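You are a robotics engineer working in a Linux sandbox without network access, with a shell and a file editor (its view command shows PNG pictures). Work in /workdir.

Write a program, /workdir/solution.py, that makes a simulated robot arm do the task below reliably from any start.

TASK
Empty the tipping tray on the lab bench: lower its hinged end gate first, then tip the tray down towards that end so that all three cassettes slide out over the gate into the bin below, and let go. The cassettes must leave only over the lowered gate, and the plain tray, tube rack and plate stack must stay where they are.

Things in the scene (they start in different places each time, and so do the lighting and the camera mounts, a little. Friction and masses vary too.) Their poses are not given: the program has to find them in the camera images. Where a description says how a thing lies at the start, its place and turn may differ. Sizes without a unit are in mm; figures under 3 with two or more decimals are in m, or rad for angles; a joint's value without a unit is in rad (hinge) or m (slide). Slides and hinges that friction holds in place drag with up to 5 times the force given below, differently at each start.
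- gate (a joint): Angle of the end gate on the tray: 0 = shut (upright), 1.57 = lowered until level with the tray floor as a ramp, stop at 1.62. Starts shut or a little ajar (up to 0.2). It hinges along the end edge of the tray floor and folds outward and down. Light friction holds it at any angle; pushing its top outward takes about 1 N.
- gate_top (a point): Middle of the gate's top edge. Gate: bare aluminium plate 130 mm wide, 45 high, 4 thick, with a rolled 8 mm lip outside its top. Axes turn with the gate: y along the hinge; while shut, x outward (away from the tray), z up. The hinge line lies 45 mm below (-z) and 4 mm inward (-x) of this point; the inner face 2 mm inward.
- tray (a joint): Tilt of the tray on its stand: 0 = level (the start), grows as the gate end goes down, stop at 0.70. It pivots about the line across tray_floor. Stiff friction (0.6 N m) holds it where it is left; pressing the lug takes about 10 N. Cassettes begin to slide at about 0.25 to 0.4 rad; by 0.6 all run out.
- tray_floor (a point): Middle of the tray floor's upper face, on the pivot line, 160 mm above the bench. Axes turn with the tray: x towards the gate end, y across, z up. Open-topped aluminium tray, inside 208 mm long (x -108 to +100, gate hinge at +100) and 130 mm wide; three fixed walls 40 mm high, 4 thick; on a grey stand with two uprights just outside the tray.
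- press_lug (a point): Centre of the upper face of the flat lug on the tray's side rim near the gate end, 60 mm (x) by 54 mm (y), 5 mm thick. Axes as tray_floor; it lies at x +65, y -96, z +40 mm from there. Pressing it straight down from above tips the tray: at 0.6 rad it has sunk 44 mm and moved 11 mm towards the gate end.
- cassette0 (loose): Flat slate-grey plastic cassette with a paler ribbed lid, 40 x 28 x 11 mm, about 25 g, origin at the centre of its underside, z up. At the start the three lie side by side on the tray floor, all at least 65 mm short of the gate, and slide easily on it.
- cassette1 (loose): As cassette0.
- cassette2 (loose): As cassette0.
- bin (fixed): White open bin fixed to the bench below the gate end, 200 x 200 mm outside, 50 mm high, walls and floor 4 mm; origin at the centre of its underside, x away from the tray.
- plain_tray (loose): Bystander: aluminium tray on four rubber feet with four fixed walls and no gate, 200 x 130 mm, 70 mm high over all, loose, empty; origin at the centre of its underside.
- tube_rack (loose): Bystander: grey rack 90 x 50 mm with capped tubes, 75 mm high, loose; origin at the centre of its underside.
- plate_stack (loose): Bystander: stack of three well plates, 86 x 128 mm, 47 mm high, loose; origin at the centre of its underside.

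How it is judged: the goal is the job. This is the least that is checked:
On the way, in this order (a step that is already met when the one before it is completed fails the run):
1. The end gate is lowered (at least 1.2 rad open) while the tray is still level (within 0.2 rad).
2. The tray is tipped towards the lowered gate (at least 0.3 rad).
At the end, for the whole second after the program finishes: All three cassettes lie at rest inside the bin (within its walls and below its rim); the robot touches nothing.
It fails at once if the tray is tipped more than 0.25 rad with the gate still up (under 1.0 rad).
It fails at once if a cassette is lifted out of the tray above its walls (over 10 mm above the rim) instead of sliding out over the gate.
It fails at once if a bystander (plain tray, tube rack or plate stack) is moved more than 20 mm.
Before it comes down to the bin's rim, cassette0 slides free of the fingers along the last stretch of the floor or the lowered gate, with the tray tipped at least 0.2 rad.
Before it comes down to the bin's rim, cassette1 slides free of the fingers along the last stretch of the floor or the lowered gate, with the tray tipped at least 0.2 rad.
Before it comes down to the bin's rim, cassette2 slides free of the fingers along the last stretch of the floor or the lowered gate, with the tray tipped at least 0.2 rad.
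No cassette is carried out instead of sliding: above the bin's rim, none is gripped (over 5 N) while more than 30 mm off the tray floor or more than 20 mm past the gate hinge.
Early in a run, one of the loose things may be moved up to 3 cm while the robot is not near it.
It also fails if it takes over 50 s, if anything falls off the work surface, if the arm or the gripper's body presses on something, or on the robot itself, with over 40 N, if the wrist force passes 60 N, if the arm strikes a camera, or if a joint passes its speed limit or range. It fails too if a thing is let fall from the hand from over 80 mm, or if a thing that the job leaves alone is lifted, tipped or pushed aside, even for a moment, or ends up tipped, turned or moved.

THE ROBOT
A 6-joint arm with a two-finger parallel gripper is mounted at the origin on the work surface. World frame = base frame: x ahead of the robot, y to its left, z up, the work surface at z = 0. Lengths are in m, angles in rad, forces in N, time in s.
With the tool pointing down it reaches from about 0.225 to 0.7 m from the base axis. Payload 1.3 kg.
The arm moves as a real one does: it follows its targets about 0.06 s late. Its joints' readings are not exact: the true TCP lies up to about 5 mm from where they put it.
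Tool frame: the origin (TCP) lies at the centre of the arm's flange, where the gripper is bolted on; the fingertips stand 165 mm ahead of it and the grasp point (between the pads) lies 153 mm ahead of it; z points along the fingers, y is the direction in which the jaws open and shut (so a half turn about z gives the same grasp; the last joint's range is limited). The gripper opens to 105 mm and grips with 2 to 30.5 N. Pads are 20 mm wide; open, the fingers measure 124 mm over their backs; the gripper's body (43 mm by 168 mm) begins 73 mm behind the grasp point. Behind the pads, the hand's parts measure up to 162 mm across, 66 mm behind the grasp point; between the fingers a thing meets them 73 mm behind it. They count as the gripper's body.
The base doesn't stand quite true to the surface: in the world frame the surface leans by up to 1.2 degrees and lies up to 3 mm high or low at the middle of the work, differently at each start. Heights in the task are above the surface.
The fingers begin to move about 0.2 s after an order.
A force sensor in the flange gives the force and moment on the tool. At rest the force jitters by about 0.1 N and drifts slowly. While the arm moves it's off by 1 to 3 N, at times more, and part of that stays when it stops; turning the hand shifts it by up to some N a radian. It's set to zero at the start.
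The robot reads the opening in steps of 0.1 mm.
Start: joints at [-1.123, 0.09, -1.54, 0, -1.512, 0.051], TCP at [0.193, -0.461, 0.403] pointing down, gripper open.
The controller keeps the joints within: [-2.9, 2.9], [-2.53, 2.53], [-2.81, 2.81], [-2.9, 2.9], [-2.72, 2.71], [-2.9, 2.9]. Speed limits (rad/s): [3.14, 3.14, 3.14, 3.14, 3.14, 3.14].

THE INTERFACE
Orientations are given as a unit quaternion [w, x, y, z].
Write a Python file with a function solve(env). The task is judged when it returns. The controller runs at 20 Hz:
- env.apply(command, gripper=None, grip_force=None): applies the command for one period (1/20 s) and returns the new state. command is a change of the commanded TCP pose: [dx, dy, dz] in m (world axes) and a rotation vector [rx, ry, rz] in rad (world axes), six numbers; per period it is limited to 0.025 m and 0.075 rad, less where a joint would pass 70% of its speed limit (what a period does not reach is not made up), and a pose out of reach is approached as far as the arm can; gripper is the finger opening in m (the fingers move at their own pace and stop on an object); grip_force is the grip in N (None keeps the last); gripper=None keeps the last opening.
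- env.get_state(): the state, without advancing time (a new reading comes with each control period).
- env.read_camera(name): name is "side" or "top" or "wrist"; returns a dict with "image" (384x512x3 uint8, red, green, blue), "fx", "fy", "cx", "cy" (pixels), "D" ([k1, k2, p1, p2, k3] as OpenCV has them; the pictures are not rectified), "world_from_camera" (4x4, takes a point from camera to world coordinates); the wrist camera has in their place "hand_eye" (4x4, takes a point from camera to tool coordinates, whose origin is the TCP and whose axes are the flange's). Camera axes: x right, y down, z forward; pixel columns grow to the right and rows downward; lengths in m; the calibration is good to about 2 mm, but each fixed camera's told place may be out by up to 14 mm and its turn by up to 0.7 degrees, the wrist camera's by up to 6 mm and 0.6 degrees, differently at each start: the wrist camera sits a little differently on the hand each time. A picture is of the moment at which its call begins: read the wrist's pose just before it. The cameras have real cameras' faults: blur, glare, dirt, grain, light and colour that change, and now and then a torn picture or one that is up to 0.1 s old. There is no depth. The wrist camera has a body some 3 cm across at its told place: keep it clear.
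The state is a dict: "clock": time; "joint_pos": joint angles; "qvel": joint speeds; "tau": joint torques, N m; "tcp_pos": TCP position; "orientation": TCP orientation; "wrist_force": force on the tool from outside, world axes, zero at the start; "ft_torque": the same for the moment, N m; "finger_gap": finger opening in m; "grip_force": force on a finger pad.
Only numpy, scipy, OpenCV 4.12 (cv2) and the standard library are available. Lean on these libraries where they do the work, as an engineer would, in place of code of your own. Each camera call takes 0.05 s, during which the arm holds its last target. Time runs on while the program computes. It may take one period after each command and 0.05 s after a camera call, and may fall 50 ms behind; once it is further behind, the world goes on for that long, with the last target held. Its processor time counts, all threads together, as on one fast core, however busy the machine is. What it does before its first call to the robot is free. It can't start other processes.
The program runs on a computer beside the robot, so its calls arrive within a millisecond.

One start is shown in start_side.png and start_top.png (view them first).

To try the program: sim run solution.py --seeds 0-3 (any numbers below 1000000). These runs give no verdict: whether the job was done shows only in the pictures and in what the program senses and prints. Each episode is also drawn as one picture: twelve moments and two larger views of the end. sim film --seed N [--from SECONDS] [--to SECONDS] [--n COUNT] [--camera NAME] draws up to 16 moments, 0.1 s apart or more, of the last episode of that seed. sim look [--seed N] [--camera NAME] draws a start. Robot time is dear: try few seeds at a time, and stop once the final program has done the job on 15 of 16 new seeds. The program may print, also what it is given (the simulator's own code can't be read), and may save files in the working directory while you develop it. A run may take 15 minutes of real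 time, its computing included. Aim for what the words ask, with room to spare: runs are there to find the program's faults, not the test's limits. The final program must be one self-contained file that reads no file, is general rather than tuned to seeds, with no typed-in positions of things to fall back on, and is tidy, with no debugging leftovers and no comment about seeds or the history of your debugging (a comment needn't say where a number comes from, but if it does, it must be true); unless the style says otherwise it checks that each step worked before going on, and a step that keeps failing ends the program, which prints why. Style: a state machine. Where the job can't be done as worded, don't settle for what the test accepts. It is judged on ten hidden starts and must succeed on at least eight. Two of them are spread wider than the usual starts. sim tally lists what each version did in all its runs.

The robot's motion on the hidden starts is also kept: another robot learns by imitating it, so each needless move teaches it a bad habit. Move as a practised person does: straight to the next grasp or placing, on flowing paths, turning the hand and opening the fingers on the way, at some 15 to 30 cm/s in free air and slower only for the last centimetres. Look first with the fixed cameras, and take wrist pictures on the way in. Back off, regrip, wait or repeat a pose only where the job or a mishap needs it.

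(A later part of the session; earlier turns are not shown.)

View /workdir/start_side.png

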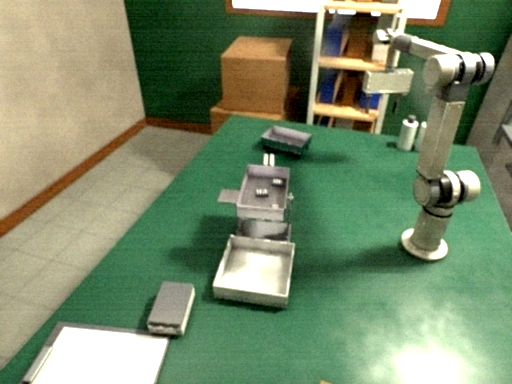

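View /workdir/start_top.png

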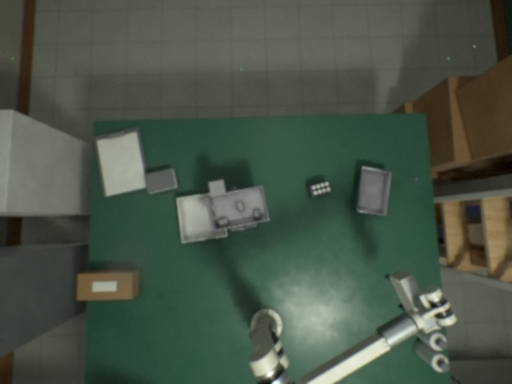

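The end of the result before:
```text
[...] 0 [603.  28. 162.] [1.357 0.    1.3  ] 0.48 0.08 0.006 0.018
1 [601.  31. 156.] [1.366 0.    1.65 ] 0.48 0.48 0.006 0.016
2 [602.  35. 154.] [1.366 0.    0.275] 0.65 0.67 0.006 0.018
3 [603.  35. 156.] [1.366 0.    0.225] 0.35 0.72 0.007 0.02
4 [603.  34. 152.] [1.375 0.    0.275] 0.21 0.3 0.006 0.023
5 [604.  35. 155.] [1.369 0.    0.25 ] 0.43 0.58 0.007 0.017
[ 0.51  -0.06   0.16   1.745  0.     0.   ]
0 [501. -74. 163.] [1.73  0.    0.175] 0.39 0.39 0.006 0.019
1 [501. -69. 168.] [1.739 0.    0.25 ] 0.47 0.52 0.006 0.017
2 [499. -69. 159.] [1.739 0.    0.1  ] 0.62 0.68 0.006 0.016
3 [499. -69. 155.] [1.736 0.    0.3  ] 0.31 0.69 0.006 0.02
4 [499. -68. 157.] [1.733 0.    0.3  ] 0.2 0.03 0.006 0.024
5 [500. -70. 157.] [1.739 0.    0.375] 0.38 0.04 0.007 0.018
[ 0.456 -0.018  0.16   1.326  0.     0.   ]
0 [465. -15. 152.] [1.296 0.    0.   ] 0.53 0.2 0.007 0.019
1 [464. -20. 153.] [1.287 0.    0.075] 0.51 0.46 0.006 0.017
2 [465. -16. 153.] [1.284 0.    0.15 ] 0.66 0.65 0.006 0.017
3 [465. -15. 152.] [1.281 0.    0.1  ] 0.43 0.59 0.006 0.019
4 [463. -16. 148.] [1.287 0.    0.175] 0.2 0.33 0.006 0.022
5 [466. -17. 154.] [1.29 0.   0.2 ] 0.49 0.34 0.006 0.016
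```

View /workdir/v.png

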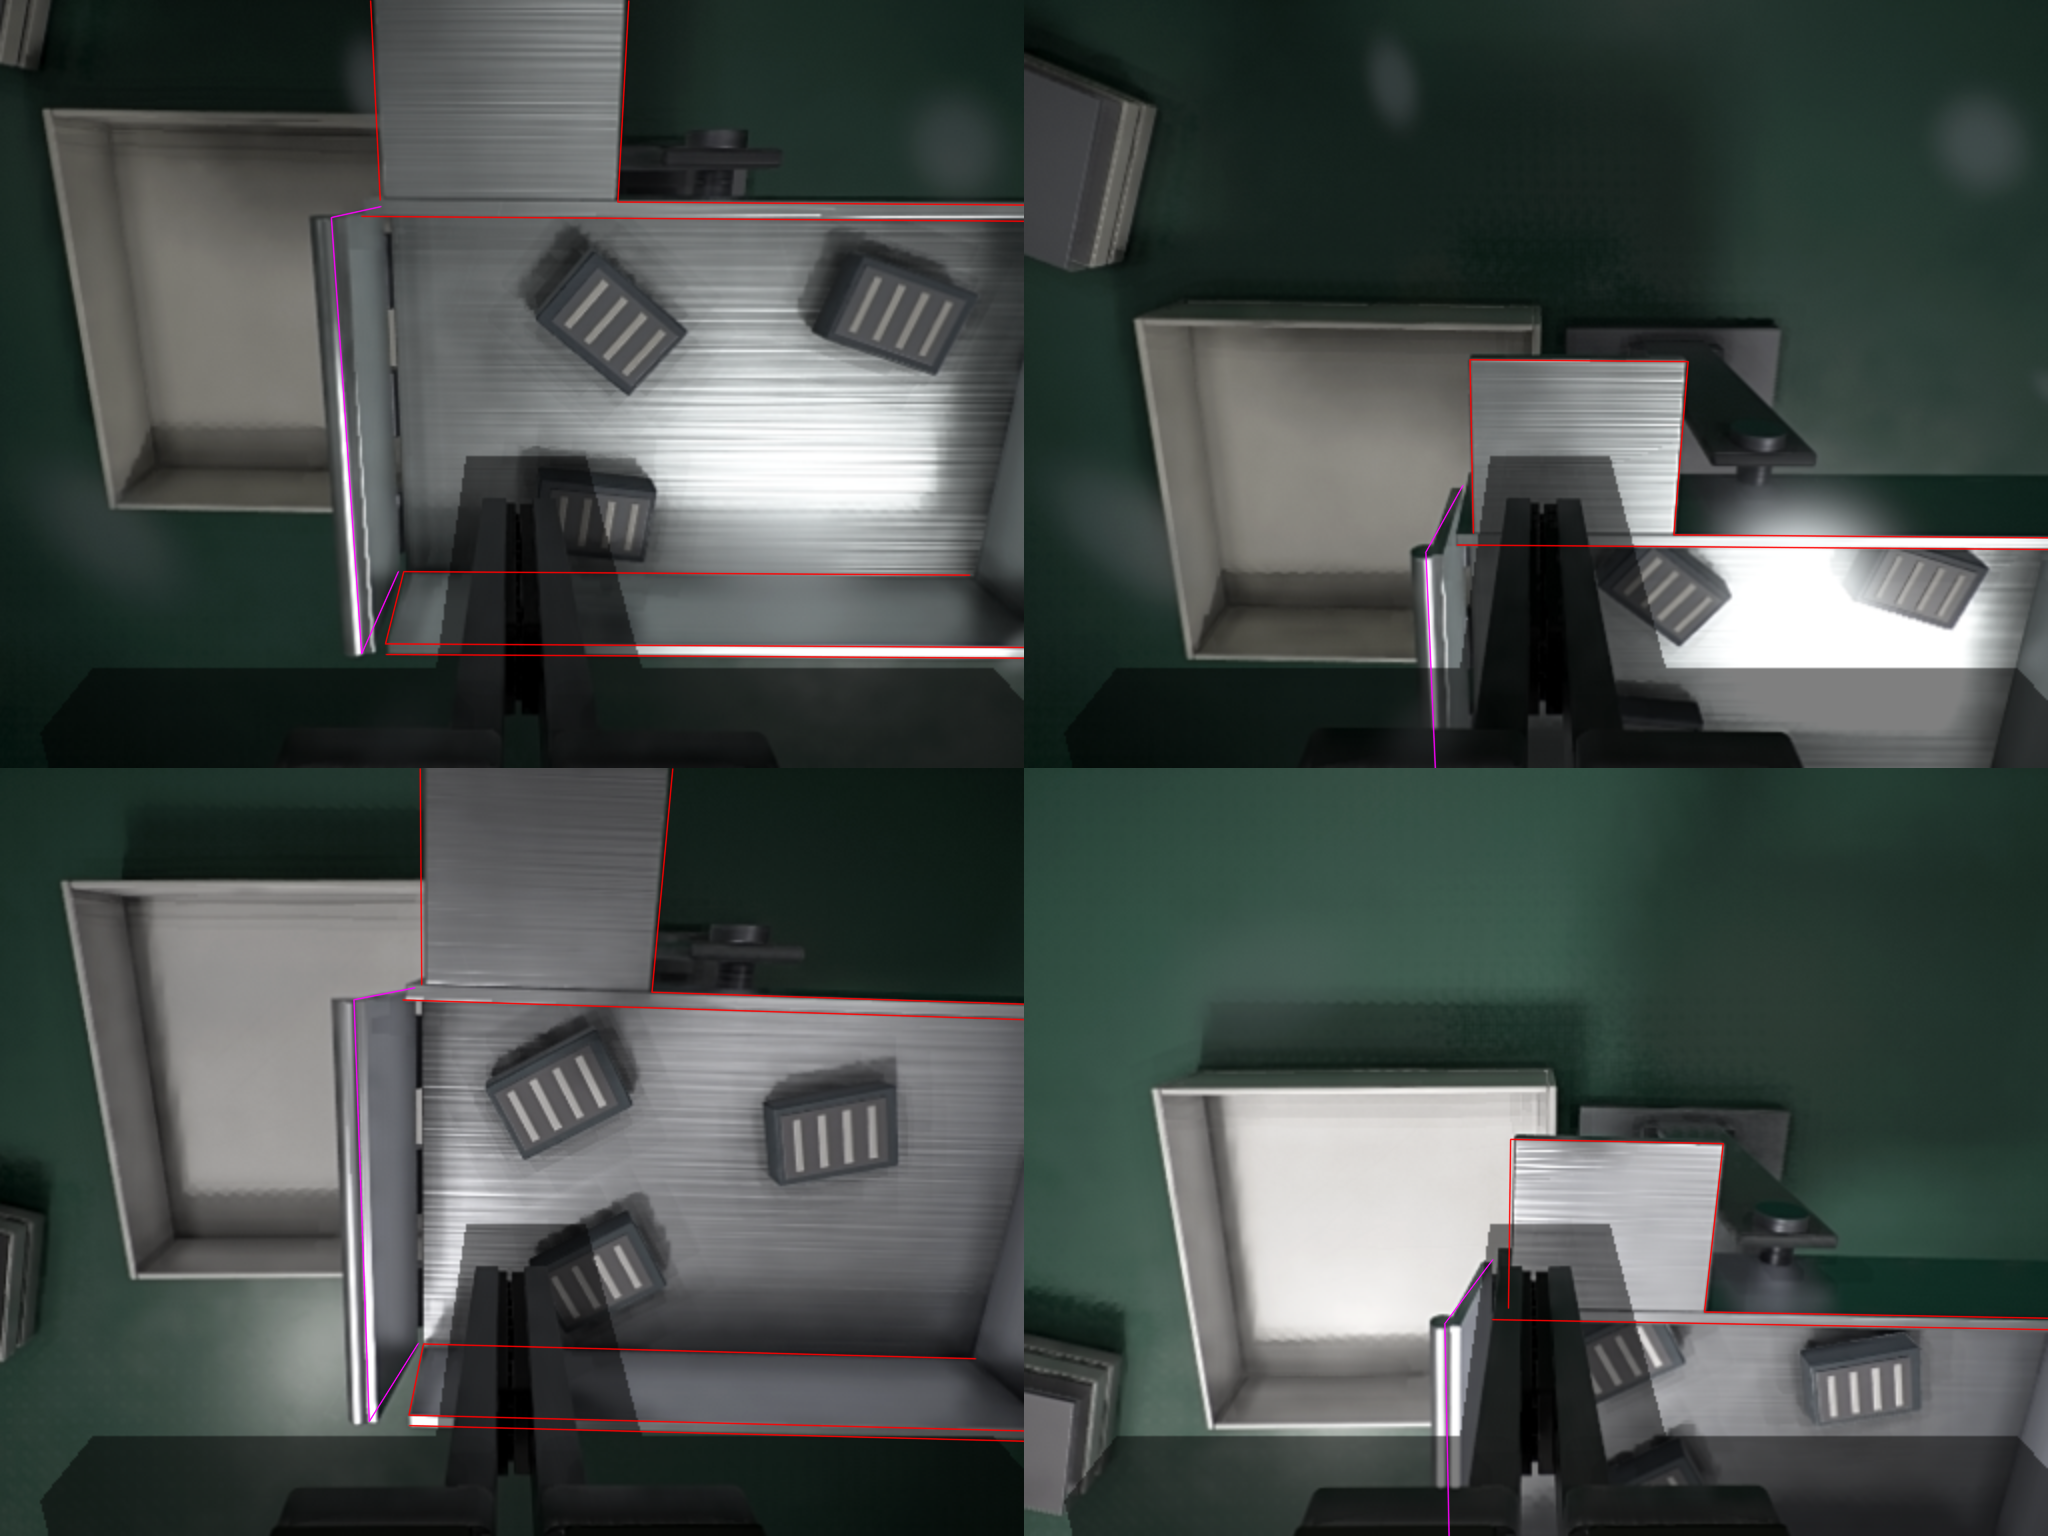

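```bash
cd /workdir; cat > solution.py <<'E'
"""Empty the tipping tray: fold its gate down, then press its lug until the cassettes slide out.

Both moves are made with the tips of the closed fingers. The top camera finds the tray roughly;
wrist pictures refine its pose on the way in and check each step.

A tray pose is [x, y, z, yaw, tilt, gate]: the middle of the pivot line in the world, the heading
of the gate end, and the two hinge angles. Points given in mm are in the level tray's frame.
"""
import itertools

import cv2
import numpy as np
from scipy.interpolate import CubicHermiteSpline
from scipy.spatial.transform import Rotation

cv2.setNumThreads(1)

MM = 0.001
PERIOD = 0.05
X, Y, Z, YAW, TILT, GATE = range(6)

TIP = np.array([0, 0, 165]) * MM    # fingertips in the tool frame
FINGER_HALF = 8.5                   # mm, half the thickness of the closed fingertips
UPRIGHT_REACH = 0.66                # beyond this radius the hand leans outward
WRIST_TO_TIP = 0.29

PIVOT_HEIGHT = 0.160
HINGE = np.array([100, 0, 0]) * MM
RIM = 40                            # mm, top of the walls and of the lug
PRESS_X, PRESS_Y = 77, -93          # mm, far out on the lug, where it takes least force

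GATE_DOWN = 1.40                    # least gate angle accepted as lowered
TILT_AIM, TILT_ENOUGH = 0.65, 0.60
GATE_FORCE, LUG_FORCE = 14.0, 50.0  # a push ends early at these forces
ATTEMPTS = 3


class Failure(Exception):
    """A step of the job cannot be completed."""


# ---------------------------------------------------------------- model of the tray

def edges(*chains):
    """Polylines in mm as an array of line segments in m."""
    return np.array([pair for chain in chains for pair in itertools.pairwise(chain)]) * MM


OUTER_RIM = [(35, -69, 40), (-112, -69, 40), (-112, 69, 40), (100, 69, 40)]
INNER_RIM = [(100, -65, 40), (-108, -65, 40), (-108, 65, 40), (100, 65, 40)]
LUG = [(35, -69, 40), (35, -123, 40), (95, -123, 40), (95, -69, 40)]
WALL_FOOT = [(100, 65, 40), (100, 65, 0), (-108, 65, 0)]
BIN_RIM = [(120, -100, -110), (273, -100, -110), (273, 100, -110), (80, 100, -110)]
TRAY_EDGES = edges(OUTER_RIM, INNER_RIM, LUG, WALL_FOOT)
GATE_EDGES = edges([(2, -65, 0), (2, -65, 45), (2, 65, 45), (2, 65, 0)])


def about_y(lines, angles):
    """The segments turned about the y axis, once for each angle."""
    c, s = np.cos(angles)[..., None, None], np.sin(angles)[..., None, None]
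    x, y, z = np.moveaxis(lines, -1, 0)
    return np.stack(np.broadcast_arrays(c * x + s * z, y, c * z - s * x), -1)


def tray_model(poses, lines=TRAY_EDGES):
    """Segments fixed to the tray, in the world, once for each pose."""
    x, y, z = np.moveaxis(about_y(lines, poses[..., TILT]), -1, 0)
    p = poses[..., None, None, :]
    c, s = np.cos(p[..., YAW]), np.sin(p[..., YAW])
    return np.stack([c * x - s * y + p[..., X], s * x + c * y + p[..., Y], z + p[..., Z]], -1)


def gate_model(poses):
    return tray_model(poses, HINGE + about_y(GATE_EDGES, poses[..., GATE]))


def to_world(pose, points_mm):
    return pose[:3] + Rotation.from_euler("z", pose[YAW]).apply(np.asarray(points_mm) * MM)


# ---------------------------------------------------------------- vision

def edge_field(image):
    """Edge strength (0 to 1) and doubled edge direction as a complex number for each pixel."""
    smooth = cv2.GaussianBlur(cv2.log(image.astype(np.float32) + 15), (0, 0), 1.0)
    gx, gy = cv2.Sobel(smooth, -1, 1, 0), cv2.Sobel(smooth, -1, 0, 1)
    xx, yy, xy = (cv2.transform(g, np.ones((1, 3))) for g in (gx * gx, gy * gy, gx * gy))
    energy = xx + yy
    return (yy - xx - 2j * xy) / (energy + max(12 * np.median(energy[::4, ::4]), 0.15))


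def as_complex(pairs):
    return np.ascontiguousarray(pairs).view(np.complex64)[..., 0]


def as_pairs(numbers):
    return np.ascontiguousarray(numbers, np.complex64)[..., None].view(np.float32)


class View:
    """One undistorted picture and the pose of the camera that took it."""

    HAND = (((-10, 15), (-14, 14), (80, 169)), ((-20, 16), (-36, 36), (80, 88)))  # boxes, mm

    def __init__(self, shot, state):
        self.K = np.array([[shot["fx"], 0, shot["cx"]], [0, shot["fy"], shot["cy"]], [0, 0, 1]])
        self.image = cv2.undistort(shot["image"], self.K, np.asarray(shot["D"]))
        self.clear = np.ones(self.image.shape[:2], np.uint8)
        if "hand_eye" in shot:
            tool = np.eye(4)
            tool[:3, :3] = orientation(state).as_matrix()
            tool[:3, 3] = state["tcp_pos"]
            self.camera = tool @ shot["hand_eye"]
            for box in self.HAND:
                corners = np.array(list(itertools.product(*box))) * MM
                outline = self.project(corners @ tool[:3, :3].T + tool[:3, 3])
                cv2.fillConvexPoly(self.clear, cv2.convexHull(outline.astype(np.int32)), 0)
        else:
            self.camera = shot["world_from_camera"]
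        self.field = as_pairs(edge_field(self.image) * self.clear)

    def project(self, points):
        p = (points.reshape(-1, 3) - self.camera[:3, 3]) @ (self.camera[:3, :3] @ self.K.T)
        return (p[:, :2] / p[:, 2:]).astype(np.float32).reshape(*points.shape[:-1], 2)

    def support(self, lines, blur):
        """How well the picture's edges follow each set of world segments, from -1 to 1."""
        lengths = np.linalg.norm(lines[0, :, 1] - lines[0, :, 0], axis=1)
        counts = np.ceil(lengths / 0.015).astype(int)
        line = np.repeat(np.arange(len(counts)), counts)
        along = np.concatenate([(np.arange(n) + 0.5) / n for n in counts]).astype(np.float32)
        ends = as_complex(self.project(lines))
        run = ends[..., 1] - ends[..., 0]
        samples = as_pairs(ends[:, line, 0] + run[:, line] * along)
        field = cv2.GaussianBlur(self.field, (0, 0), blur)
        found = as_complex(cv2.remap(field, samples, None, cv2.INTER_LINEAR))
        return (found * (run.conj() / (run + 1e-6))[:, line]).real.mean(1)

    def search(self, model, pose, spans, blur):
        """Best pose on a grid around `pose`, and its support; spans = {axis: (reach, steps)}."""
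        axes = [[value] for value in pose]
        for axis, (reach, steps) in spans.items():
            axes[axis] = pose[axis] + np.linspace(-reach, reach, steps)
        poses = np.stack(np.meshgrid(*axes), -1).reshape(-1, len(pose))
        scores = self.support(model(poses), blur)
        return poses[scores.argmax()], scores.max()


def find_tray(view):
    """Slide the outline of tray and bin over the reachable bench, at every heading."""
    step, pad = 0.006, 55
    xs = np.arange(0.15 - pad * step, 0.80 + pad * step, step)
    ys = np.arange(-0.60 - pad * step, 0.60 + pad * step, step)
    gx, gy = np.meshgrid(xs, ys)
    rows, cols = len(ys) - 2 * pad, len(xs) - 2 * pad
    layers = []
    for lines in (edges(OUTER_RIM, LUG), edges(BIN_RIM)):
        plane = np.dstack([gx, gy, np.full_like(gx, PIVOT_HEIGHT + lines[0, 0, Z])])
        plan = cv2.remap(view.image, view.project(plane), None, cv2.INTER_LINEAR,
                         borderMode=cv2.BORDER_REPLICATE)
        layers.append((edge_field(plan), lines[..., X] + 1j * lines[..., Y]))

    best_pose, best_score = None, -np.inf
    for yaw in np.radians(np.arange(-180, 180, 4)):
        total, samples = np.zeros((rows, cols), np.float32), 0
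        for field, lines in layers:
            for a, b in lines * np.exp(1j * yaw):
                response = (field * np.complex64(np.conj(b - a) / (b - a))).real
                count = int(abs(b - a) / 0.015)
                for point in (a + (b - a) * (np.arange(count) + 0.5) / count) / step:
                    i, j = pad + round(point.imag), pad + round(point.real)
                    total += response[i:i + rows, j:j + cols]
                samples += count
        _, peak, _, (j, i) = cv2.minMaxLoc(total)
        if peak / samples > best_score:
            best_score = peak / samples
            best_pose = np.array([xs[pad + j], ys[pad + i], PIVOT_HEIGHT, yaw, 0, 0])
    return best_pose, best_score


def fit_tray(view, pose):
    """Refine the pose of the level tray in a wrist picture, coarse to fine."""
    for spans, blur in (
            ({X: (0.033, 23), Y: (0.033, 23), YAW: (0.06, 5)}, 4),
            ({X: (0.006, 7), Y: (0.006, 7), Z: (0.009, 7), YAW: (0.03, 5)}, 2),
            ({X: (0.002, 5), Y: (0.002, 5), Z: (0.003, 7), YAW: (0.012, 5)}, 1)):
        pose, score = view.search(tray_model, pose, spans, blur)
    return pose, score


def fit_hinges(view, pose):
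    """Measure tilt and gate angle, with some play for the errors of the picture's own pose."""
    pose = np.r_[pose[:TILT], 0.33, 0.85]
    play = {X: (0.003, 3), Y: (0.003, 3), Z: (0.004, 3)}
    pose, _ = view.search(tray_model, pose, {**play, TILT: (0.39, 40)}, 2)
    play = {X: (0.002, 5), Y: (0.002, 5), Z: (0.003, 5)}
    pose, tray_score = view.search(tray_model, pose, {**play, TILT: (0.04, 9)}, 1)
    pose, gate_score = view.search(gate_model, pose, {GATE: (0.85, 69)}, 1.5)
    print("hinges", pose.round(3), round(tray_score, 2), round(gate_score, 2))
    return pose, tray_score, gate_score


# ---------------------------------------------------------------- motion

def orientation(state):
    return Rotation.from_quat(state["orientation"], scalar_first=True)


class Arm:
    """Moves the closed fingertips along smooth paths; a path may hand its speed to the next."""

    def __init__(self, env):
        self.env = env
        state = env.get_state()
        self.rotation = orientation(state)
        self.tip = state["tcp_pos"] + self.rotation.apply(TIP)
        self.velocity = np.zeros(3)

    def look(self, camera):
        state = self.env.get_state()
        return View(self.env.read_camera(camera), state)

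    def force(self):
        return np.asarray(self.env.get_state()["wrist_force"])

    def command(self, tip, rotation):
        shift = tip - rotation.apply(TIP) - (self.tip - self.rotation.apply(TIP))
        turn = (rotation * self.rotation.inv()).as_rotvec()
        self.env.apply(np.r_[shift, turn], gripper=0.0)
        self.tip, self.rotation = tip, rotation

    def wait(self, seconds):
        self.velocity = np.zeros(3)
        for _ in range(round(seconds / PERIOD)):
            self.command(self.tip, self.rotation)

    def move(self, points, speeds, rotation=None, stop=None):
        """Pass through the points at the given speeds. Returns False if `stop()` cut it short."""
        knots = np.vstack([self.tip, points])
        chords = np.diff(knots, axis=0)
        lengths = np.maximum(np.linalg.norm(chords, axis=1), 1e-6)
        headings = chords / lengths[:, None]
        headings[:-1] += headings[1:]
        headings /= np.maximum(np.linalg.norm(headings, axis=1), 1e-6)[:, None]
        velocities = np.vstack([self.velocity, headings * np.asarray(speeds)[:, None]])
        pace = np.linalg.norm(velocities, axis=1)
        times = np.r_[0, np.cumsum(lengths / np.maximum((pace[:-1] + pace[1:]) / 2, 0.02))]
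        path = CubicHermiteSpline(times, knots, velocities)

        start = self.rotation
        turn = np.zeros(3) if rotation is None else (rotation * start.inv()).as_rotvec()
        for u in np.linspace(0, 1, max(round(times[-1] / PERIOD), 1) + 1)[1:]:
            eased = u * u * (3 - 2 * u)
            self.command(path(u * times[-1]), Rotation.from_rotvec(turn * eased) * start)
            if stop is not None and stop():
                self.velocity = np.zeros(3)
                return False
        self.velocity = velocities[-1]
        return True

    def feels(self, limit):
        """A stop condition: the force has changed by more than `limit` from what it is now."""
        zero = self.force()
        return lambda: np.linalg.norm(self.force() - zero) > limit


def hand_rotation(pose):
    """Fingers down, jaws along the tray, camera on the side away from the base."""
    lug = to_world(pose, (PRESS_X, PRESS_Y, RIM))[:2]
    heading = pose[YAW] - np.pi / 2
    if lug @ (np.cos(heading), np.sin(heading)) < 0:
        heading += np.pi
    lean = np.arcsin(np.clip((np.linalg.norm(lug) - UPRIGHT_REACH) / WRIST_TO_TIP, 0, 0.45))
    return Rotation.from_euler("ZYX", [heading, -lean, np.pi])


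def on_lug(tilt, above=0.0):
    """Fingertip position, mm, at which the tips' rear edge is on the lug of a tilted tray."""
    x, height = PRESS_X + 5 * tilt, RIM + above
    c, s = np.cos(tilt), np.sin(tilt)
    return c * x + s * height + FINGER_HALF, PRESS_Y, c * height - s * x


# ---------------------------------------------------------------- the job

class Job:
    """State machine: each state is a method that returns the next one."""

    def __init__(self, env):
        self.arm = Arm(env)
        self.pose = None

    def run(self):
        state = self.locate
        while state is not None:
            state = state()

    def go(self, *waypoints, **options):
        """Move through (position in mm in the tray's frame, speed in m/s) waypoints."""
        points, speeds = zip(*waypoints)
        return self.arm.move(to_world(self.pose, points), speeds, **options)

    def locate(self):
        self.pose, score = find_tray(self.arm.look("top"))
        print("top", self.pose.round(3), score)
        return self.approach

    def approach(self):
        arm = self.arm
        over = to_world(self.pose, [(-50, 0, 125), (30, 0, 110)])
        way = over[0] - arm.tip
        lift = arm.tip + way * 0.10 / np.linalg.norm(way)
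        lift[Z] += 0.015
        arm.move([lift, *over], [0.27, 0.25, 0.09], rotation=hand_rotation(self.pose))
        fits = []
        for waypoint in (((58, 0, 88), 0.06), ((70, 0, 66), 0.05), None):
            pose, score = fit_tray(arm.look("wrist"), self.pose)
            print("fit", pose.round(4), score)
            fits.append(pose)
            self.pose = np.median(fits, axis=0)
            if waypoint:
                self.go(waypoint)
        return self.lower_gate

    def lower_gate(self):
        done = self.go(((77, 0, 40), 0.07), ((90, 0, 28), 0.06), ((110, 0, 26), 0.06), ((124, 0, 19), 0.06),
                ((132, 0, 8), 0.05), ((135, 0, -5), 0.0), stop=self.arm.feels(GATE_FORCE))
        print("gate done", done)
        self.arm.wait(0.1)
        return self.tip

    def tip(self):
        self.go(((134, -3, 25), 0.14), ((116, -45, 72), 0.17), ((92, -86, 72), 0.06))
        pose, _, _ = fit_hinges(self.arm.look("wrist"), self.pose)
        stop = self.arm.feels(LUG_FORCE)
        arc = [(on_lug(t), 0.03) for t in np.linspace(0, TILT_AIM, 8)]
        arc[-1] = (arc[-1][0], 0.0)
        done = self.go((on_lug(0, 12), 0.05), *arc, stop=stop)
        print("tip done", done)
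        self.arm.wait(0.1)
        pose, _, _ = fit_hinges(self.arm.look("wrist"), self.pose)
        end = np.array(on_lug(TILT_AIM))
        self.go((end + (0, 0, 35), 0.15), (end + (0, 0, 80), 0.0))
        self.arm.wait(0.1)
        pose, _, _ = fit_hinges(self.arm.look("wrist"), self.pose)
        self.arm.look("side")


def solve(env):
    try:
        Job(env).run()
    except Failure as failure:
        print(f"Stopped: {failure}")
E
cat > wrap.txt <<'E'

_solve = solve
def solve(env):
    import pickle, time
    class W:
        def __init__(s): s.log=[]; s.pics=[]; s.job=None
        def get_state(s): return env.get_state()
        def apply(s,c,**k):
            r=env.apply(c,**k); s.log.append((np.array(c),r)); return r
        def read_camera(s,n):
            st=env.get_state(); r=env.read_camera(n); s.pics.append((n,st,r,None if s.job.pose is None else s.job.pose.copy())); return r
    w=W(); init=Job.__init__
    def i2(self,e): init(self,e); w.job=self
    Job.__init__=i2
    try: _solve(w)
    finally:
        w.read_camera('side')
        pickle.dump(dict(log=w.log,pics=w.pics,pose=w.job.pose),open(f'/workdir/data/run_{time.time_ns()}.pkl','wb'))
E
cat > dev.sh <<'E'
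cat solution.py wrap.txt > dev.py; sim run dev.py --seeds $1
E
cat > show.py <<'E'
import sys,glob,pickle,numpy as np,cv2
from solution import *
def draw(view,pose):
    im=view.image[...,::-1].copy()
    for m,c in((tray_model,(0,0,255)),(gate_model,(255,0,255))):
        for a,b in view.project(m(pose)): cv2.line(im,tuple((a*8).astype(int)),tuple((b*8).astype(int)),c,1,cv2.LINE_AA,3)
    return im
def runs(n): return [pickle.load(open(f,'rb')) for f in sorted(glob.glob('data/run_*'))[-n:]]
def trace(d,t0=0,every=2):
    R=Rotation.from_euler('z',d['pose'][3]).inv()
    for c,s in d['log'][::every]:
        if s['clock']<t0: continue
        tip=s['tcp_pos']+orientation(s).apply(TIP)
        print(f"{s['clock']:.2f}",(R.apply(tip-d['pose'][:3])*1e3).round(1),R.apply(s['wrist_force']).round(1),round(np.linalg.norm(c[:3])*20,3))
if __name__=='__main__':
    o=[]
    for d in runs(int(sys.argv[1])):
        if len(sys.argv)>2: trace(d,float(sys.argv[2]))
        w=[p for p in d['pics'] if p[0]=='wrist'][3:6]+d['pics'][-1:]
        w+=w[-1:]*(4-len(w))
        o.append(np.hstack([p[2]['image'][...,::-1] for p in w]))
    cv2.imwrite('v.png',np.vstack(o))
E
sh dev.sh 0-1; python3 show.py 2 2.4
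```

View /workdir/v.png

```text
seed 0: ran (12.95 s, 0.05 s of it while the program computed)
  peaks (forces smoothed over 0.04 s; joint_speed as a share of its limit): {'wrist_N': 13.17, 'joint_speed': 0.19}
  printed:
    top [ 0.516 -0.024  0.16   1.326  0.     0.   ] 0.6311765398297992
    fit [ 0.507  -0.028   0.162   1.2905  0.      0.    ] 0.6319958
    fit [ 0.508  -0.025   0.161   1.2815  0.      0.    ] 0.478113
    fit [ 0.5075 -0.0265  0.1615  1.286   0.      0.    ] 0.39682564
    gate done True
    hinges [ 0.508 -0.027  0.154  1.286 -0.02   1.4  ] 0.17 0.07
    tip done True
    hinges [ 0.506 -0.028  0.154  1.286  0.51   1.45 ] 0.1 0.06
    hinges [ 0.509 -0.027  0.154  1.286  0.49   1.55 ] 0.16 0.25
seed 1: ran (13.21 s, 0.11 s of it while the program computed)
  peaks (forces smoothed over 0.04 s; joint_speed as a share of its limit): {'wrist_N': 13.17, 'joint_speed': 0.22}
  printed:
    top [0.546 0.012 0.16  1.815 0.    0.   ] 0.7278493410581118
    fit [0.558  0.003  0.16   1.8451 0.     0.    ] 0.5168609
    fit [5.5900e-01 1.0000e-03 1.6200e-01 1.8421e+00 0.0000e+00 0.0000e+00] 0.36796573
    fit [5.5850e-01 1.0000e-03 1.6000e-01 1.8436e+00 0.0000e+00 0.0000e+00] 0.33525595
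    gate done True
    hinges [5.640e-01 1.000e-03 1.540e-01 1.844e+00 1.000e-02 1.275e+00] 0.15 0.39
    tip done True
    hinges [ 5.570e-01 -1.000e-03  1.530e-01  1.844e+00  4.700e-01  1.450e+00] 0.11 0.19
    hinges [0.557 0.    0.153 1.844 0.45  1.55 ] 0.15 0.28
seed 0 drawn, picture: /workdir/pics/film_8_0.png
seed 1 drawn, picture: /workdir/pics/film_8_1.png
2 run
2.45 [-38.3  -8.1 126. ] [-1.9  4.9 -0.4] 0.233
2.55 [-16.1  -9.7 123.1] [-2.9  4.4 -0.2] 0.201
2.65 [  2.7  -8.6 119.3] [-2.8  4.3 -0.5] 0.17
2.75 [ 18.4  -7.2 117. ] [-2.2  4.7 -0.7] 0.137
2.85 [ 30.7  -6.1 113.8] [-3.8  4.5  0.3] 0.1
3.00 [ 38.8  -5.7 109.1] [-4.5  4.7 -0.1] 0.082
3.10 [ 45.5  -5.6 105.6] [-2.2  4.3  0.6] 0.08
3.20 [50.4 -3.4 98.6] [-3.5  5.   0. ] 0.077
3.30 [54.4 -1.  91.5] [-3.2  4.7 -0.7] 0.064
3.45 [58.3  0.1 87.6] [-3.2  5.1  0.7] 0.055
3.55 [61.6  0.4 84.1] [-3.3  4.6 -0.3] 0.054
3.65 [64.3  0.3 79.1] [-3.   5.2 -0.3] 0.053
3.75 [66.6 -0.1 74. ] [-2.8  4.9 -0.6] 0.052
3.85 [68.7 -0.5 69.2] [-3.3  4.6  0.4] 0.049
4.00 [71.  -0.9 65. ] [-2.5  5.7  0.3] 0.053
4.10 [72.3 -0.8 59.7] [-3.3  4.5  0.2] 0.059
4.20 [73.  -0.6 53.3] [-3.   4.4  0.7] 0.063
4.30 [74.3 -0.5 46.9] [-3.1  4.4  0. ] 0.066
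4.40 [76.9 -0.5 40.8] [-3.1  5.6  0.1] 0.069
4.50 [81.1 -0.5 35.3] [-3.2  4.6 -0.1] 0.067
4.60 [86.2 -0.4 31. ] [-2.7  4.5  0.1] 0.062
4.70 [91.3  0.6 27. ] [-3.5  4.8  0.5] 0.059
4.80 [96.5  1.2 25.1] [-6.4  6.5 -0.6] 0.061
4.90 [102.1   0.4  25.4] [-6.5  5.  -1. ] 0.061
5.00 [108.5  -0.4  26.2] [-6.3  4.7 -0.2] 0.06
5.10 [114.6  -0.6  25.4] [-5.9  5.8 -0.3] 0.061
5.20 [120.4  -0.8  22.9] [-6.   4.8  0.1] 0.06
5.30 [125.5  -0.8  19.3] [-4.7  4.1  0.4] 0.058
5.40 [129.6  -1.   15.3] [-4.5  5.6  0.3] 0.054
5.50 [132.8  -1.9  12. ] [-4.9  5.6  1. ] 0.049
5.60 [134.6  -2.1   7.9] [-4.3  5.1  1.7] 0.04
5.70 [135.4  -2.    3.8] [-3.6  3.9  1.6] 0.031
5.80 [135.7  -1.5   0.5] [-2.6  4.   1.6] 0.022
5.90 [135.6  -1.1  -1.9] [-3.1  3.8  2.1] 0.012
6.00 [135.4  -0.8  -3.2] [-2.1  3.5  2. ] 0.003
6.10 [135.3  -0.6  -3.5] [-1.9  4.1  1.8] 0.0
6.20 [135.4  -0.6  -3.5] [-2.3  3.9  1.7] 0.03
6.30 [134.7   1.6  -3.5] [-2.9  4.2  1.2] 0.063
6.40 [134.1   3.8   0.4] [-3.1  5.1 -1.5] 0.092
6.50 [135.1   1.8  12.6] [-3.3  6.2 -1.2] 0.124
6.60 [134.5  -3.4  28.6] [-3.6  5.2 -1. ] 0.149
6.70 [132.1 -11.3  45.5] [-2.3  3.6  0.5] 0.159
6.80 [128.5 -20.9  58.7] [-3.   5.6 -0.7] 0.164
6.90 [123.5 -32.5  69.6] [-3.2  5.7  1.8] 0.168
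7.00 [117.1 -45.9  77.7] [-2.4  5.2  0.2] 0.161
7.10 [109.9 -59.3  81.3] [-2.1  5.   0.8] 0.136
7.20 [103.1 -70.5  80.3] [-2.3  5.3  0.1] 0.115
7.30 [ 97.  -79.6  77. ] [-3.2  4.8 -0.5] 0.087
7.45 [ 91.8 -86.9  73.5] [-2.5  5.1 -0.4] 0.054
7.55 [ 89.6 -89.9  71.7] [-2.1  4.8  0.4] 0.056
7.65 [ 88.  -93.2  68.1] [-3.1  4.9  0.3] 0.067
7.75 [ 86.8 -94.1  61.6] [-2.8  5.3  0.3] 0.064
7.85 [ 85.6 -94.   54.3] [-2.6  4.3  0.3] 0.049
7.95 [ 85.  -94.1  49. ] [-2.7  5.1  0.3] 0.042
8.05 [ 84.9 -93.9  44.8] [-2.1  4.7 -0.3] 0.036
8.15 [ 84.8 -93.8  41.4] [-3.   5.2  0.2] 0.03
8.25 [ 85.1 -94.1  38.6] [-3.6  4.8  0.6] 0.03
8.35 [ 86.4 -94.4  36.7] [-5.3  5.3  6.6] 0.03
8.45 [ 87.6 -95.1  36.7] [-6.6  7.3  8.8] 0.03
8.55 [ 88.7 -95.6  36. ] [-7.   7.9  9.9] 0.03
8.65 [ 89.7 -95.6  34. ] [-8.   8.4 10.9] 0.03
8.75 [ 90.9 -95.6  31.6] [-6.4  8.5 11.4] 0.03
8.85 [ 92.  -95.6  28.8] [-6.1  9.5 11.5] 0.03
8.95 [ 93.1 -95.6  26. ] [-6.7 10.2 11.9] 0.03
9.05 [ 94.  -95.6  23.2] [-6.3  9.9 11.8] 0.03
9.15 [ 94.9 -95.6  20.3] [-4.8  9.3 12.3] 0.03
9.25 [ 95.7 -95.6  17.4] [-4.6  9.8 12.6] 0.03
9.35 [ 96.4 -95.5  14.5] [-3.9  9.1 12. ] 0.03
9.45 [ 97.  -95.5  11.5] [-3.8  9.9 12.4] 0.03
9.55 [ 97.6 -95.7   8.6] [-3.   9.2 12.1] 0.03
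9.65 [ 98.  -95.7   5.7] [-3.4  8.9 12.6] 0.03
9.75 [ 98.3 -95.7   2.7] [-2.8  9.2 12.1] 0.03
9.85 [ 98.5 -95.7  -0.4] [-1.5  8.9 12.6] 0.03
9.95 [ 98.6 -95.8  -3.4] [-1.1  8.8 11.7] 0.026
10.05 [ 98.7 -95.7  -6. ] [-0.6  8.8 11.1] 0.02
10.15 [ 98.8 -95.9  -7.7] [ 0.   7.5 11.2] 0.01
10.25 [ 99.1 -96.2  -8.2] [ 0.2  7.1 11. ] 0.0
10.40 [ 99.1 -96.3  -8.3] [ 0.6  6.6 10. ] 0.008
10.50 [ 99.1 -96.2  -8.2] [1.7 4.1 9.4] 0.041
10.60 [ 98.3 -94.5  -7.5] [-0.4  2.3  2.7] 0.075
10.70 [ 96.9 -91.2  -4.7] [-2.8  4.  -0. ] 0.108
10.80 [ 96.7 -91.    4.6] [-4.   5.2 -1. ] 0.141
10.90 [ 96.9 -92.2  20.8] [-3.1  3.7 -0.9] 0.135
11.00 [ 97.  -93.4  36.9] [-2.8  4.4 -0.9] 0.11
11.10 [ 96.8 -93.7  48.6] [-3.9  4.5 -0.7] 0.084
11.20 [ 96.6 -93.7  56.5] [-2.4  5.5 -1. ] 0.058
11.30 [ 96.5 -93.7  61.7] [-3.3  5.1 -0.1] 0.032
11.40 [ 96.5 -93.6  64.2] [-3.   4.9 -0.2] 0.006
11.50 [ 96.4 -93.6  64.5] [-2.6  5.  -1.1] 0.0
2.41 [-96.7  60.5 131.8] [ 3.1 -2.5  0.7] 0.247
2.51 [-79.   43.3 131.2] [ 5.1 -2.6  0.6] 0.246
2.61 [-60.   27.9 130. ] [ 4.4 -2.5  1.4] 0.247
2.71 [-39.3  14.5 128.5] [ 2.7 -2.7  0.7] 0.247
2.81 [-17.9   5.1 126.4] [ 4.1 -2.5  0.9] 0.211
2.91 [  1.7   1.  122.1] [ 4.1 -2.7 -0.3] 0.188
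3.01 [ 19.5   3.2 117. ] [ 5.3 -1.9  0.1] 0.163
3.11 [ 34.1   6.6 113.7] [ 4.  -2.9 -0.5] 0.126
3.26 [ 45.6   8.  111.4] [ 4.1 -3.2  0. ] 0.079
3.36 [ 50.4   6.4 108.7] [ 5.2 -1.7  0. ] 0.075
3.46 [ 54.5   4.4 104.6] [ 4.4 -2.2  1.2] 0.079
3.56 [57.1  1.8 97.9] [ 4.7 -2.2 -0.1] 0.071
3.71 [60.2 -0.3 89.4] [ 4.7 -2.7 -0.2] 0.056
3.81 [62.6 -1.6 85.5] [ 4.9 -2.4  0.1] 0.054
3.91 [65.3 -1.6 80. ] [ 5.  -1.9  0.6] 0.053
4.01 [67.6 -1.1 74.2] [ 5.5 -2.3 -0.4] 0.052
4.11 [69.8 -0.7 68.8] [ 4.8 -3.6 -0.1] 0.049
4.26 [71.7 -1.  64.6] [ 4.1 -2.6  0.8] 0.054
4.36 [72.7 -0.9 59.5] [ 4.9 -3.1  0.6] 0.06
4.46 [73.2 -0.7 53.9] [ 4.5 -2.5  0.8] 0.064
4.56 [74.1 -0.5 48.1] [ 4.8 -3.1  0.7] 0.066
4.66 [76.5 -0.5 42.4] [ 4.1 -3.   0. ] 0.07
4.76 [80.6 -0.4 37.1] [ 4.  -2.9  0.6] 0.067
4.86 [85.7 -0.4 32.7] [ 4.6 -3.   0.3] 0.063
4.96 [91.3 -0.4 29.6] [ 3.9 -1.8 -0.2] 0.059
5.06 [96.2 -0.4 28.3] [ 0.6 -1.4  0.4] 0.061
5.16 [101.9  -0.3  27.1] [-0.4 -2.3  0.2] 0.061
5.26 [108.2  -0.5  26.2] [ 1.2 -2.5 -0.2] 0.06
5.36 [114.5  -0.7  24.3] [ 0.3 -2.4  1.2] 0.061
5.46 [120.3  -0.8  21.8] [ 1.4 -2.6  1.6] 0.06
5.56 [125.5  -0.8  18.7] [ 1.7 -3.5  2.2] 0.058
5.66 [129.8  -0.9  15.3] [ 3.7 -2.6  2.7] 0.055
5.76 [132.5  -0.9  11.8] [ 3.8 -2.5  2.6] 0.049
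5.86 [134.1  -0.9   8. ] [ 3.3 -2.4  2.8] 0.04
5.96 [134.9  -0.8   3.8] [ 4.3 -2.1  2.6] 0.031
6.06 [135.3  -0.7   0.2] [ 4.1 -3.2  3.2] 0.022
6.16 [135.4  -0.6  -2.1] [ 5.1 -3.   2.6] 0.013
6.26 [135.4  -0.6  -3.4] [ 5.7 -2.6  2.9] 0.003
6.36 [135.4  -0.6  -3.6] [ 5.8 -2.6  2.8] 0.0
6.46 [135.4  -0.6  -3.6] [ 6.3 -2.1  3. ] 0.03
6.56 [135.3   1.5  -3.5] [ 5.3 -3.9  0.8] 0.063
6.66 [135.4   4.4   0.3] [ 4.7 -1.9 -1.1] 0.092
6.76 [135.4   2.   12.4] [ 4.4 -2.4  0. ] 0.124
6.86 [134.8  -3.9  29.6] [ 5.9 -3.2 -0.3] 0.149
6.96 [132.3 -11.9  45.4] [ 6.1 -1.4  0.2] 0.159
7.06 [128.7 -21.5  58.1] [ 4.7 -2.3 -0.5] 0.164
7.16 [123.8 -33.1  69.1] [ 6.8 -1.9 -0.5] 0.168
7.26 [117.3 -46.6  77.3] [ 4.5 -2.2 -0. ] 0.161
7.36 [110.1 -60.   80.9] [ 5. -1.  1.] 0.136
7.46 [103.4 -71.1  79.9] [ 4.6 -2.8  1.2] 0.115
7.56 [ 97.8 -79.9  77.3] [ 4.5 -2.2 -0.1] 0.087
7.71 [ 93.  -86.9  74.8] [ 5.3 -2.4  0.3] 0.054
7.81 [ 90.5 -89.9  72.8] [ 5.4 -2.3  1.1] 0.056
7.91 [ 88.  -92.6  67.7] [ 4.7 -2.3  0.6] 0.067
8.01 [ 86.3 -94.1  61.9] [ 5.5 -2.4  0.9] 0.064
8.11 [ 85.3 -94.1  54.8] [ 4.9 -2.7  0.4] 0.049
8.21 [ 84.8 -94.2  49.2] [ 5.6 -2.8 -0.4] 0.042
8.31 [ 84.7 -93.8  44.8] [ 5.2 -2.3  0.6] 0.036
8.41 [ 84.7 -93.4  41. ] [ 5.1 -2.9  0.4] 0.03
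8.51 [ 84.8 -93.3  38.3] [ 4.5 -2.6  0.5] 0.03
8.61 [ 86.3 -93.4  35.7] [ 5.4 -2.7  0.2] 0.03
8.71 [ 87.4 -93.7  34.5] [ 2.5 -0.2  7.4] 0.03
8.81 [ 88.  -94.3  33.8] [ 2.7  2.  11.9] 0.03
8.91 [ 89.  -94.5  31.6] [ 2.7  3.2 11.6] 0.03
9.01 [ 90.1 -94.6  29.1] [ 3.1  2.5 11.5] 0.03
9.11 [ 91.1 -94.7  26.6] [ 2.7  2.6 12.2] 0.03
9.21 [ 92.1 -94.8  24.1] [ 3.6  2.2 12.8] 0.03
9.31 [ 92.9 -94.9  21.7] [ 4.5  2.  11.9] 0.03
9.41 [ 93.7 -95.   19.3] [ 4.7  2.2 11.9] 0.03
9.51 [ 94.4 -95.   16.9] [ 4.6  2.3 12.2] 0.03
9.61 [ 95.  -95.1  14.5] [ 5.4  2.4 12.5] 0.03
9.71 [ 95.5 -95.2  12.2] [ 5.9  2.1 12.6] 0.03
9.81 [ 96.1 -95.2   9.4] [ 5.7  2.8 13. ] 0.03
9.91 [ 96.6 -95.2   6.3] [ 6.7  3.1 12.2] 0.03
10.01 [ 96.9 -95.2   3.1] [ 7.1  2.5 12.2] 0.03
10.11 [ 97.2 -95.2  -0.1] [ 7.7  2.8 12.7] 0.03
10.21 [ 97.4 -95.3  -3.2] [ 7.8  1.6 11.9] 0.026
10.31 [ 97.5 -95.6  -5.9] [ 8.3  0.6 10.6] 0.02
10.41 [ 97.5 -95.7  -7.8] [ 8.2  0.6 11.1] 0.01
10.51 [ 97.6 -95.8  -8.4] [ 8.9 -0.5 11. ] 0.0
10.66 [ 97.7 -96.2  -8.4] [ 9.1 -1.4  9.8] 0.008
10.76 [ 97.7 -96.1  -8.4] [ 8.9 -3.7  8.3] 0.041
10.86 [ 97.7 -93.9  -7.9] [ 6.  -3.5  1.2] 0.075
10.96 [ 97.7 -91.4  -4.2] [ 5.3 -2.9  0.3] 0.108
11.06 [ 97.7 -91.7   5.7] [ 5.3 -1.6 -0.4] 0.141
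11.16 [ 97.3 -92.6  21.3] [ 4.7 -2.8 -0.8] 0.135
11.26 [ 96.9 -93.6  37. ] [ 5.1 -3.5  0.5] 0.11
11.36 [ 96.6 -93.8  48.6] [ 5.  -3.4 -0.2] 0.084
11.46 [ 96.5 -93.7  56.6] [ 4.7 -2.9 -0. ] 0.058
11.56 [ 96.4 -93.6  61.7] [ 4.9 -2.6 -0.2] 0.032
11.66 [ 96.4 -93.6  64.2] [ 4.4 -2.5 -0.1] 0.006
11.76 [ 96.4 -93.5  64.5] [ 4.8 -2.7 -0.7] 0.0
```

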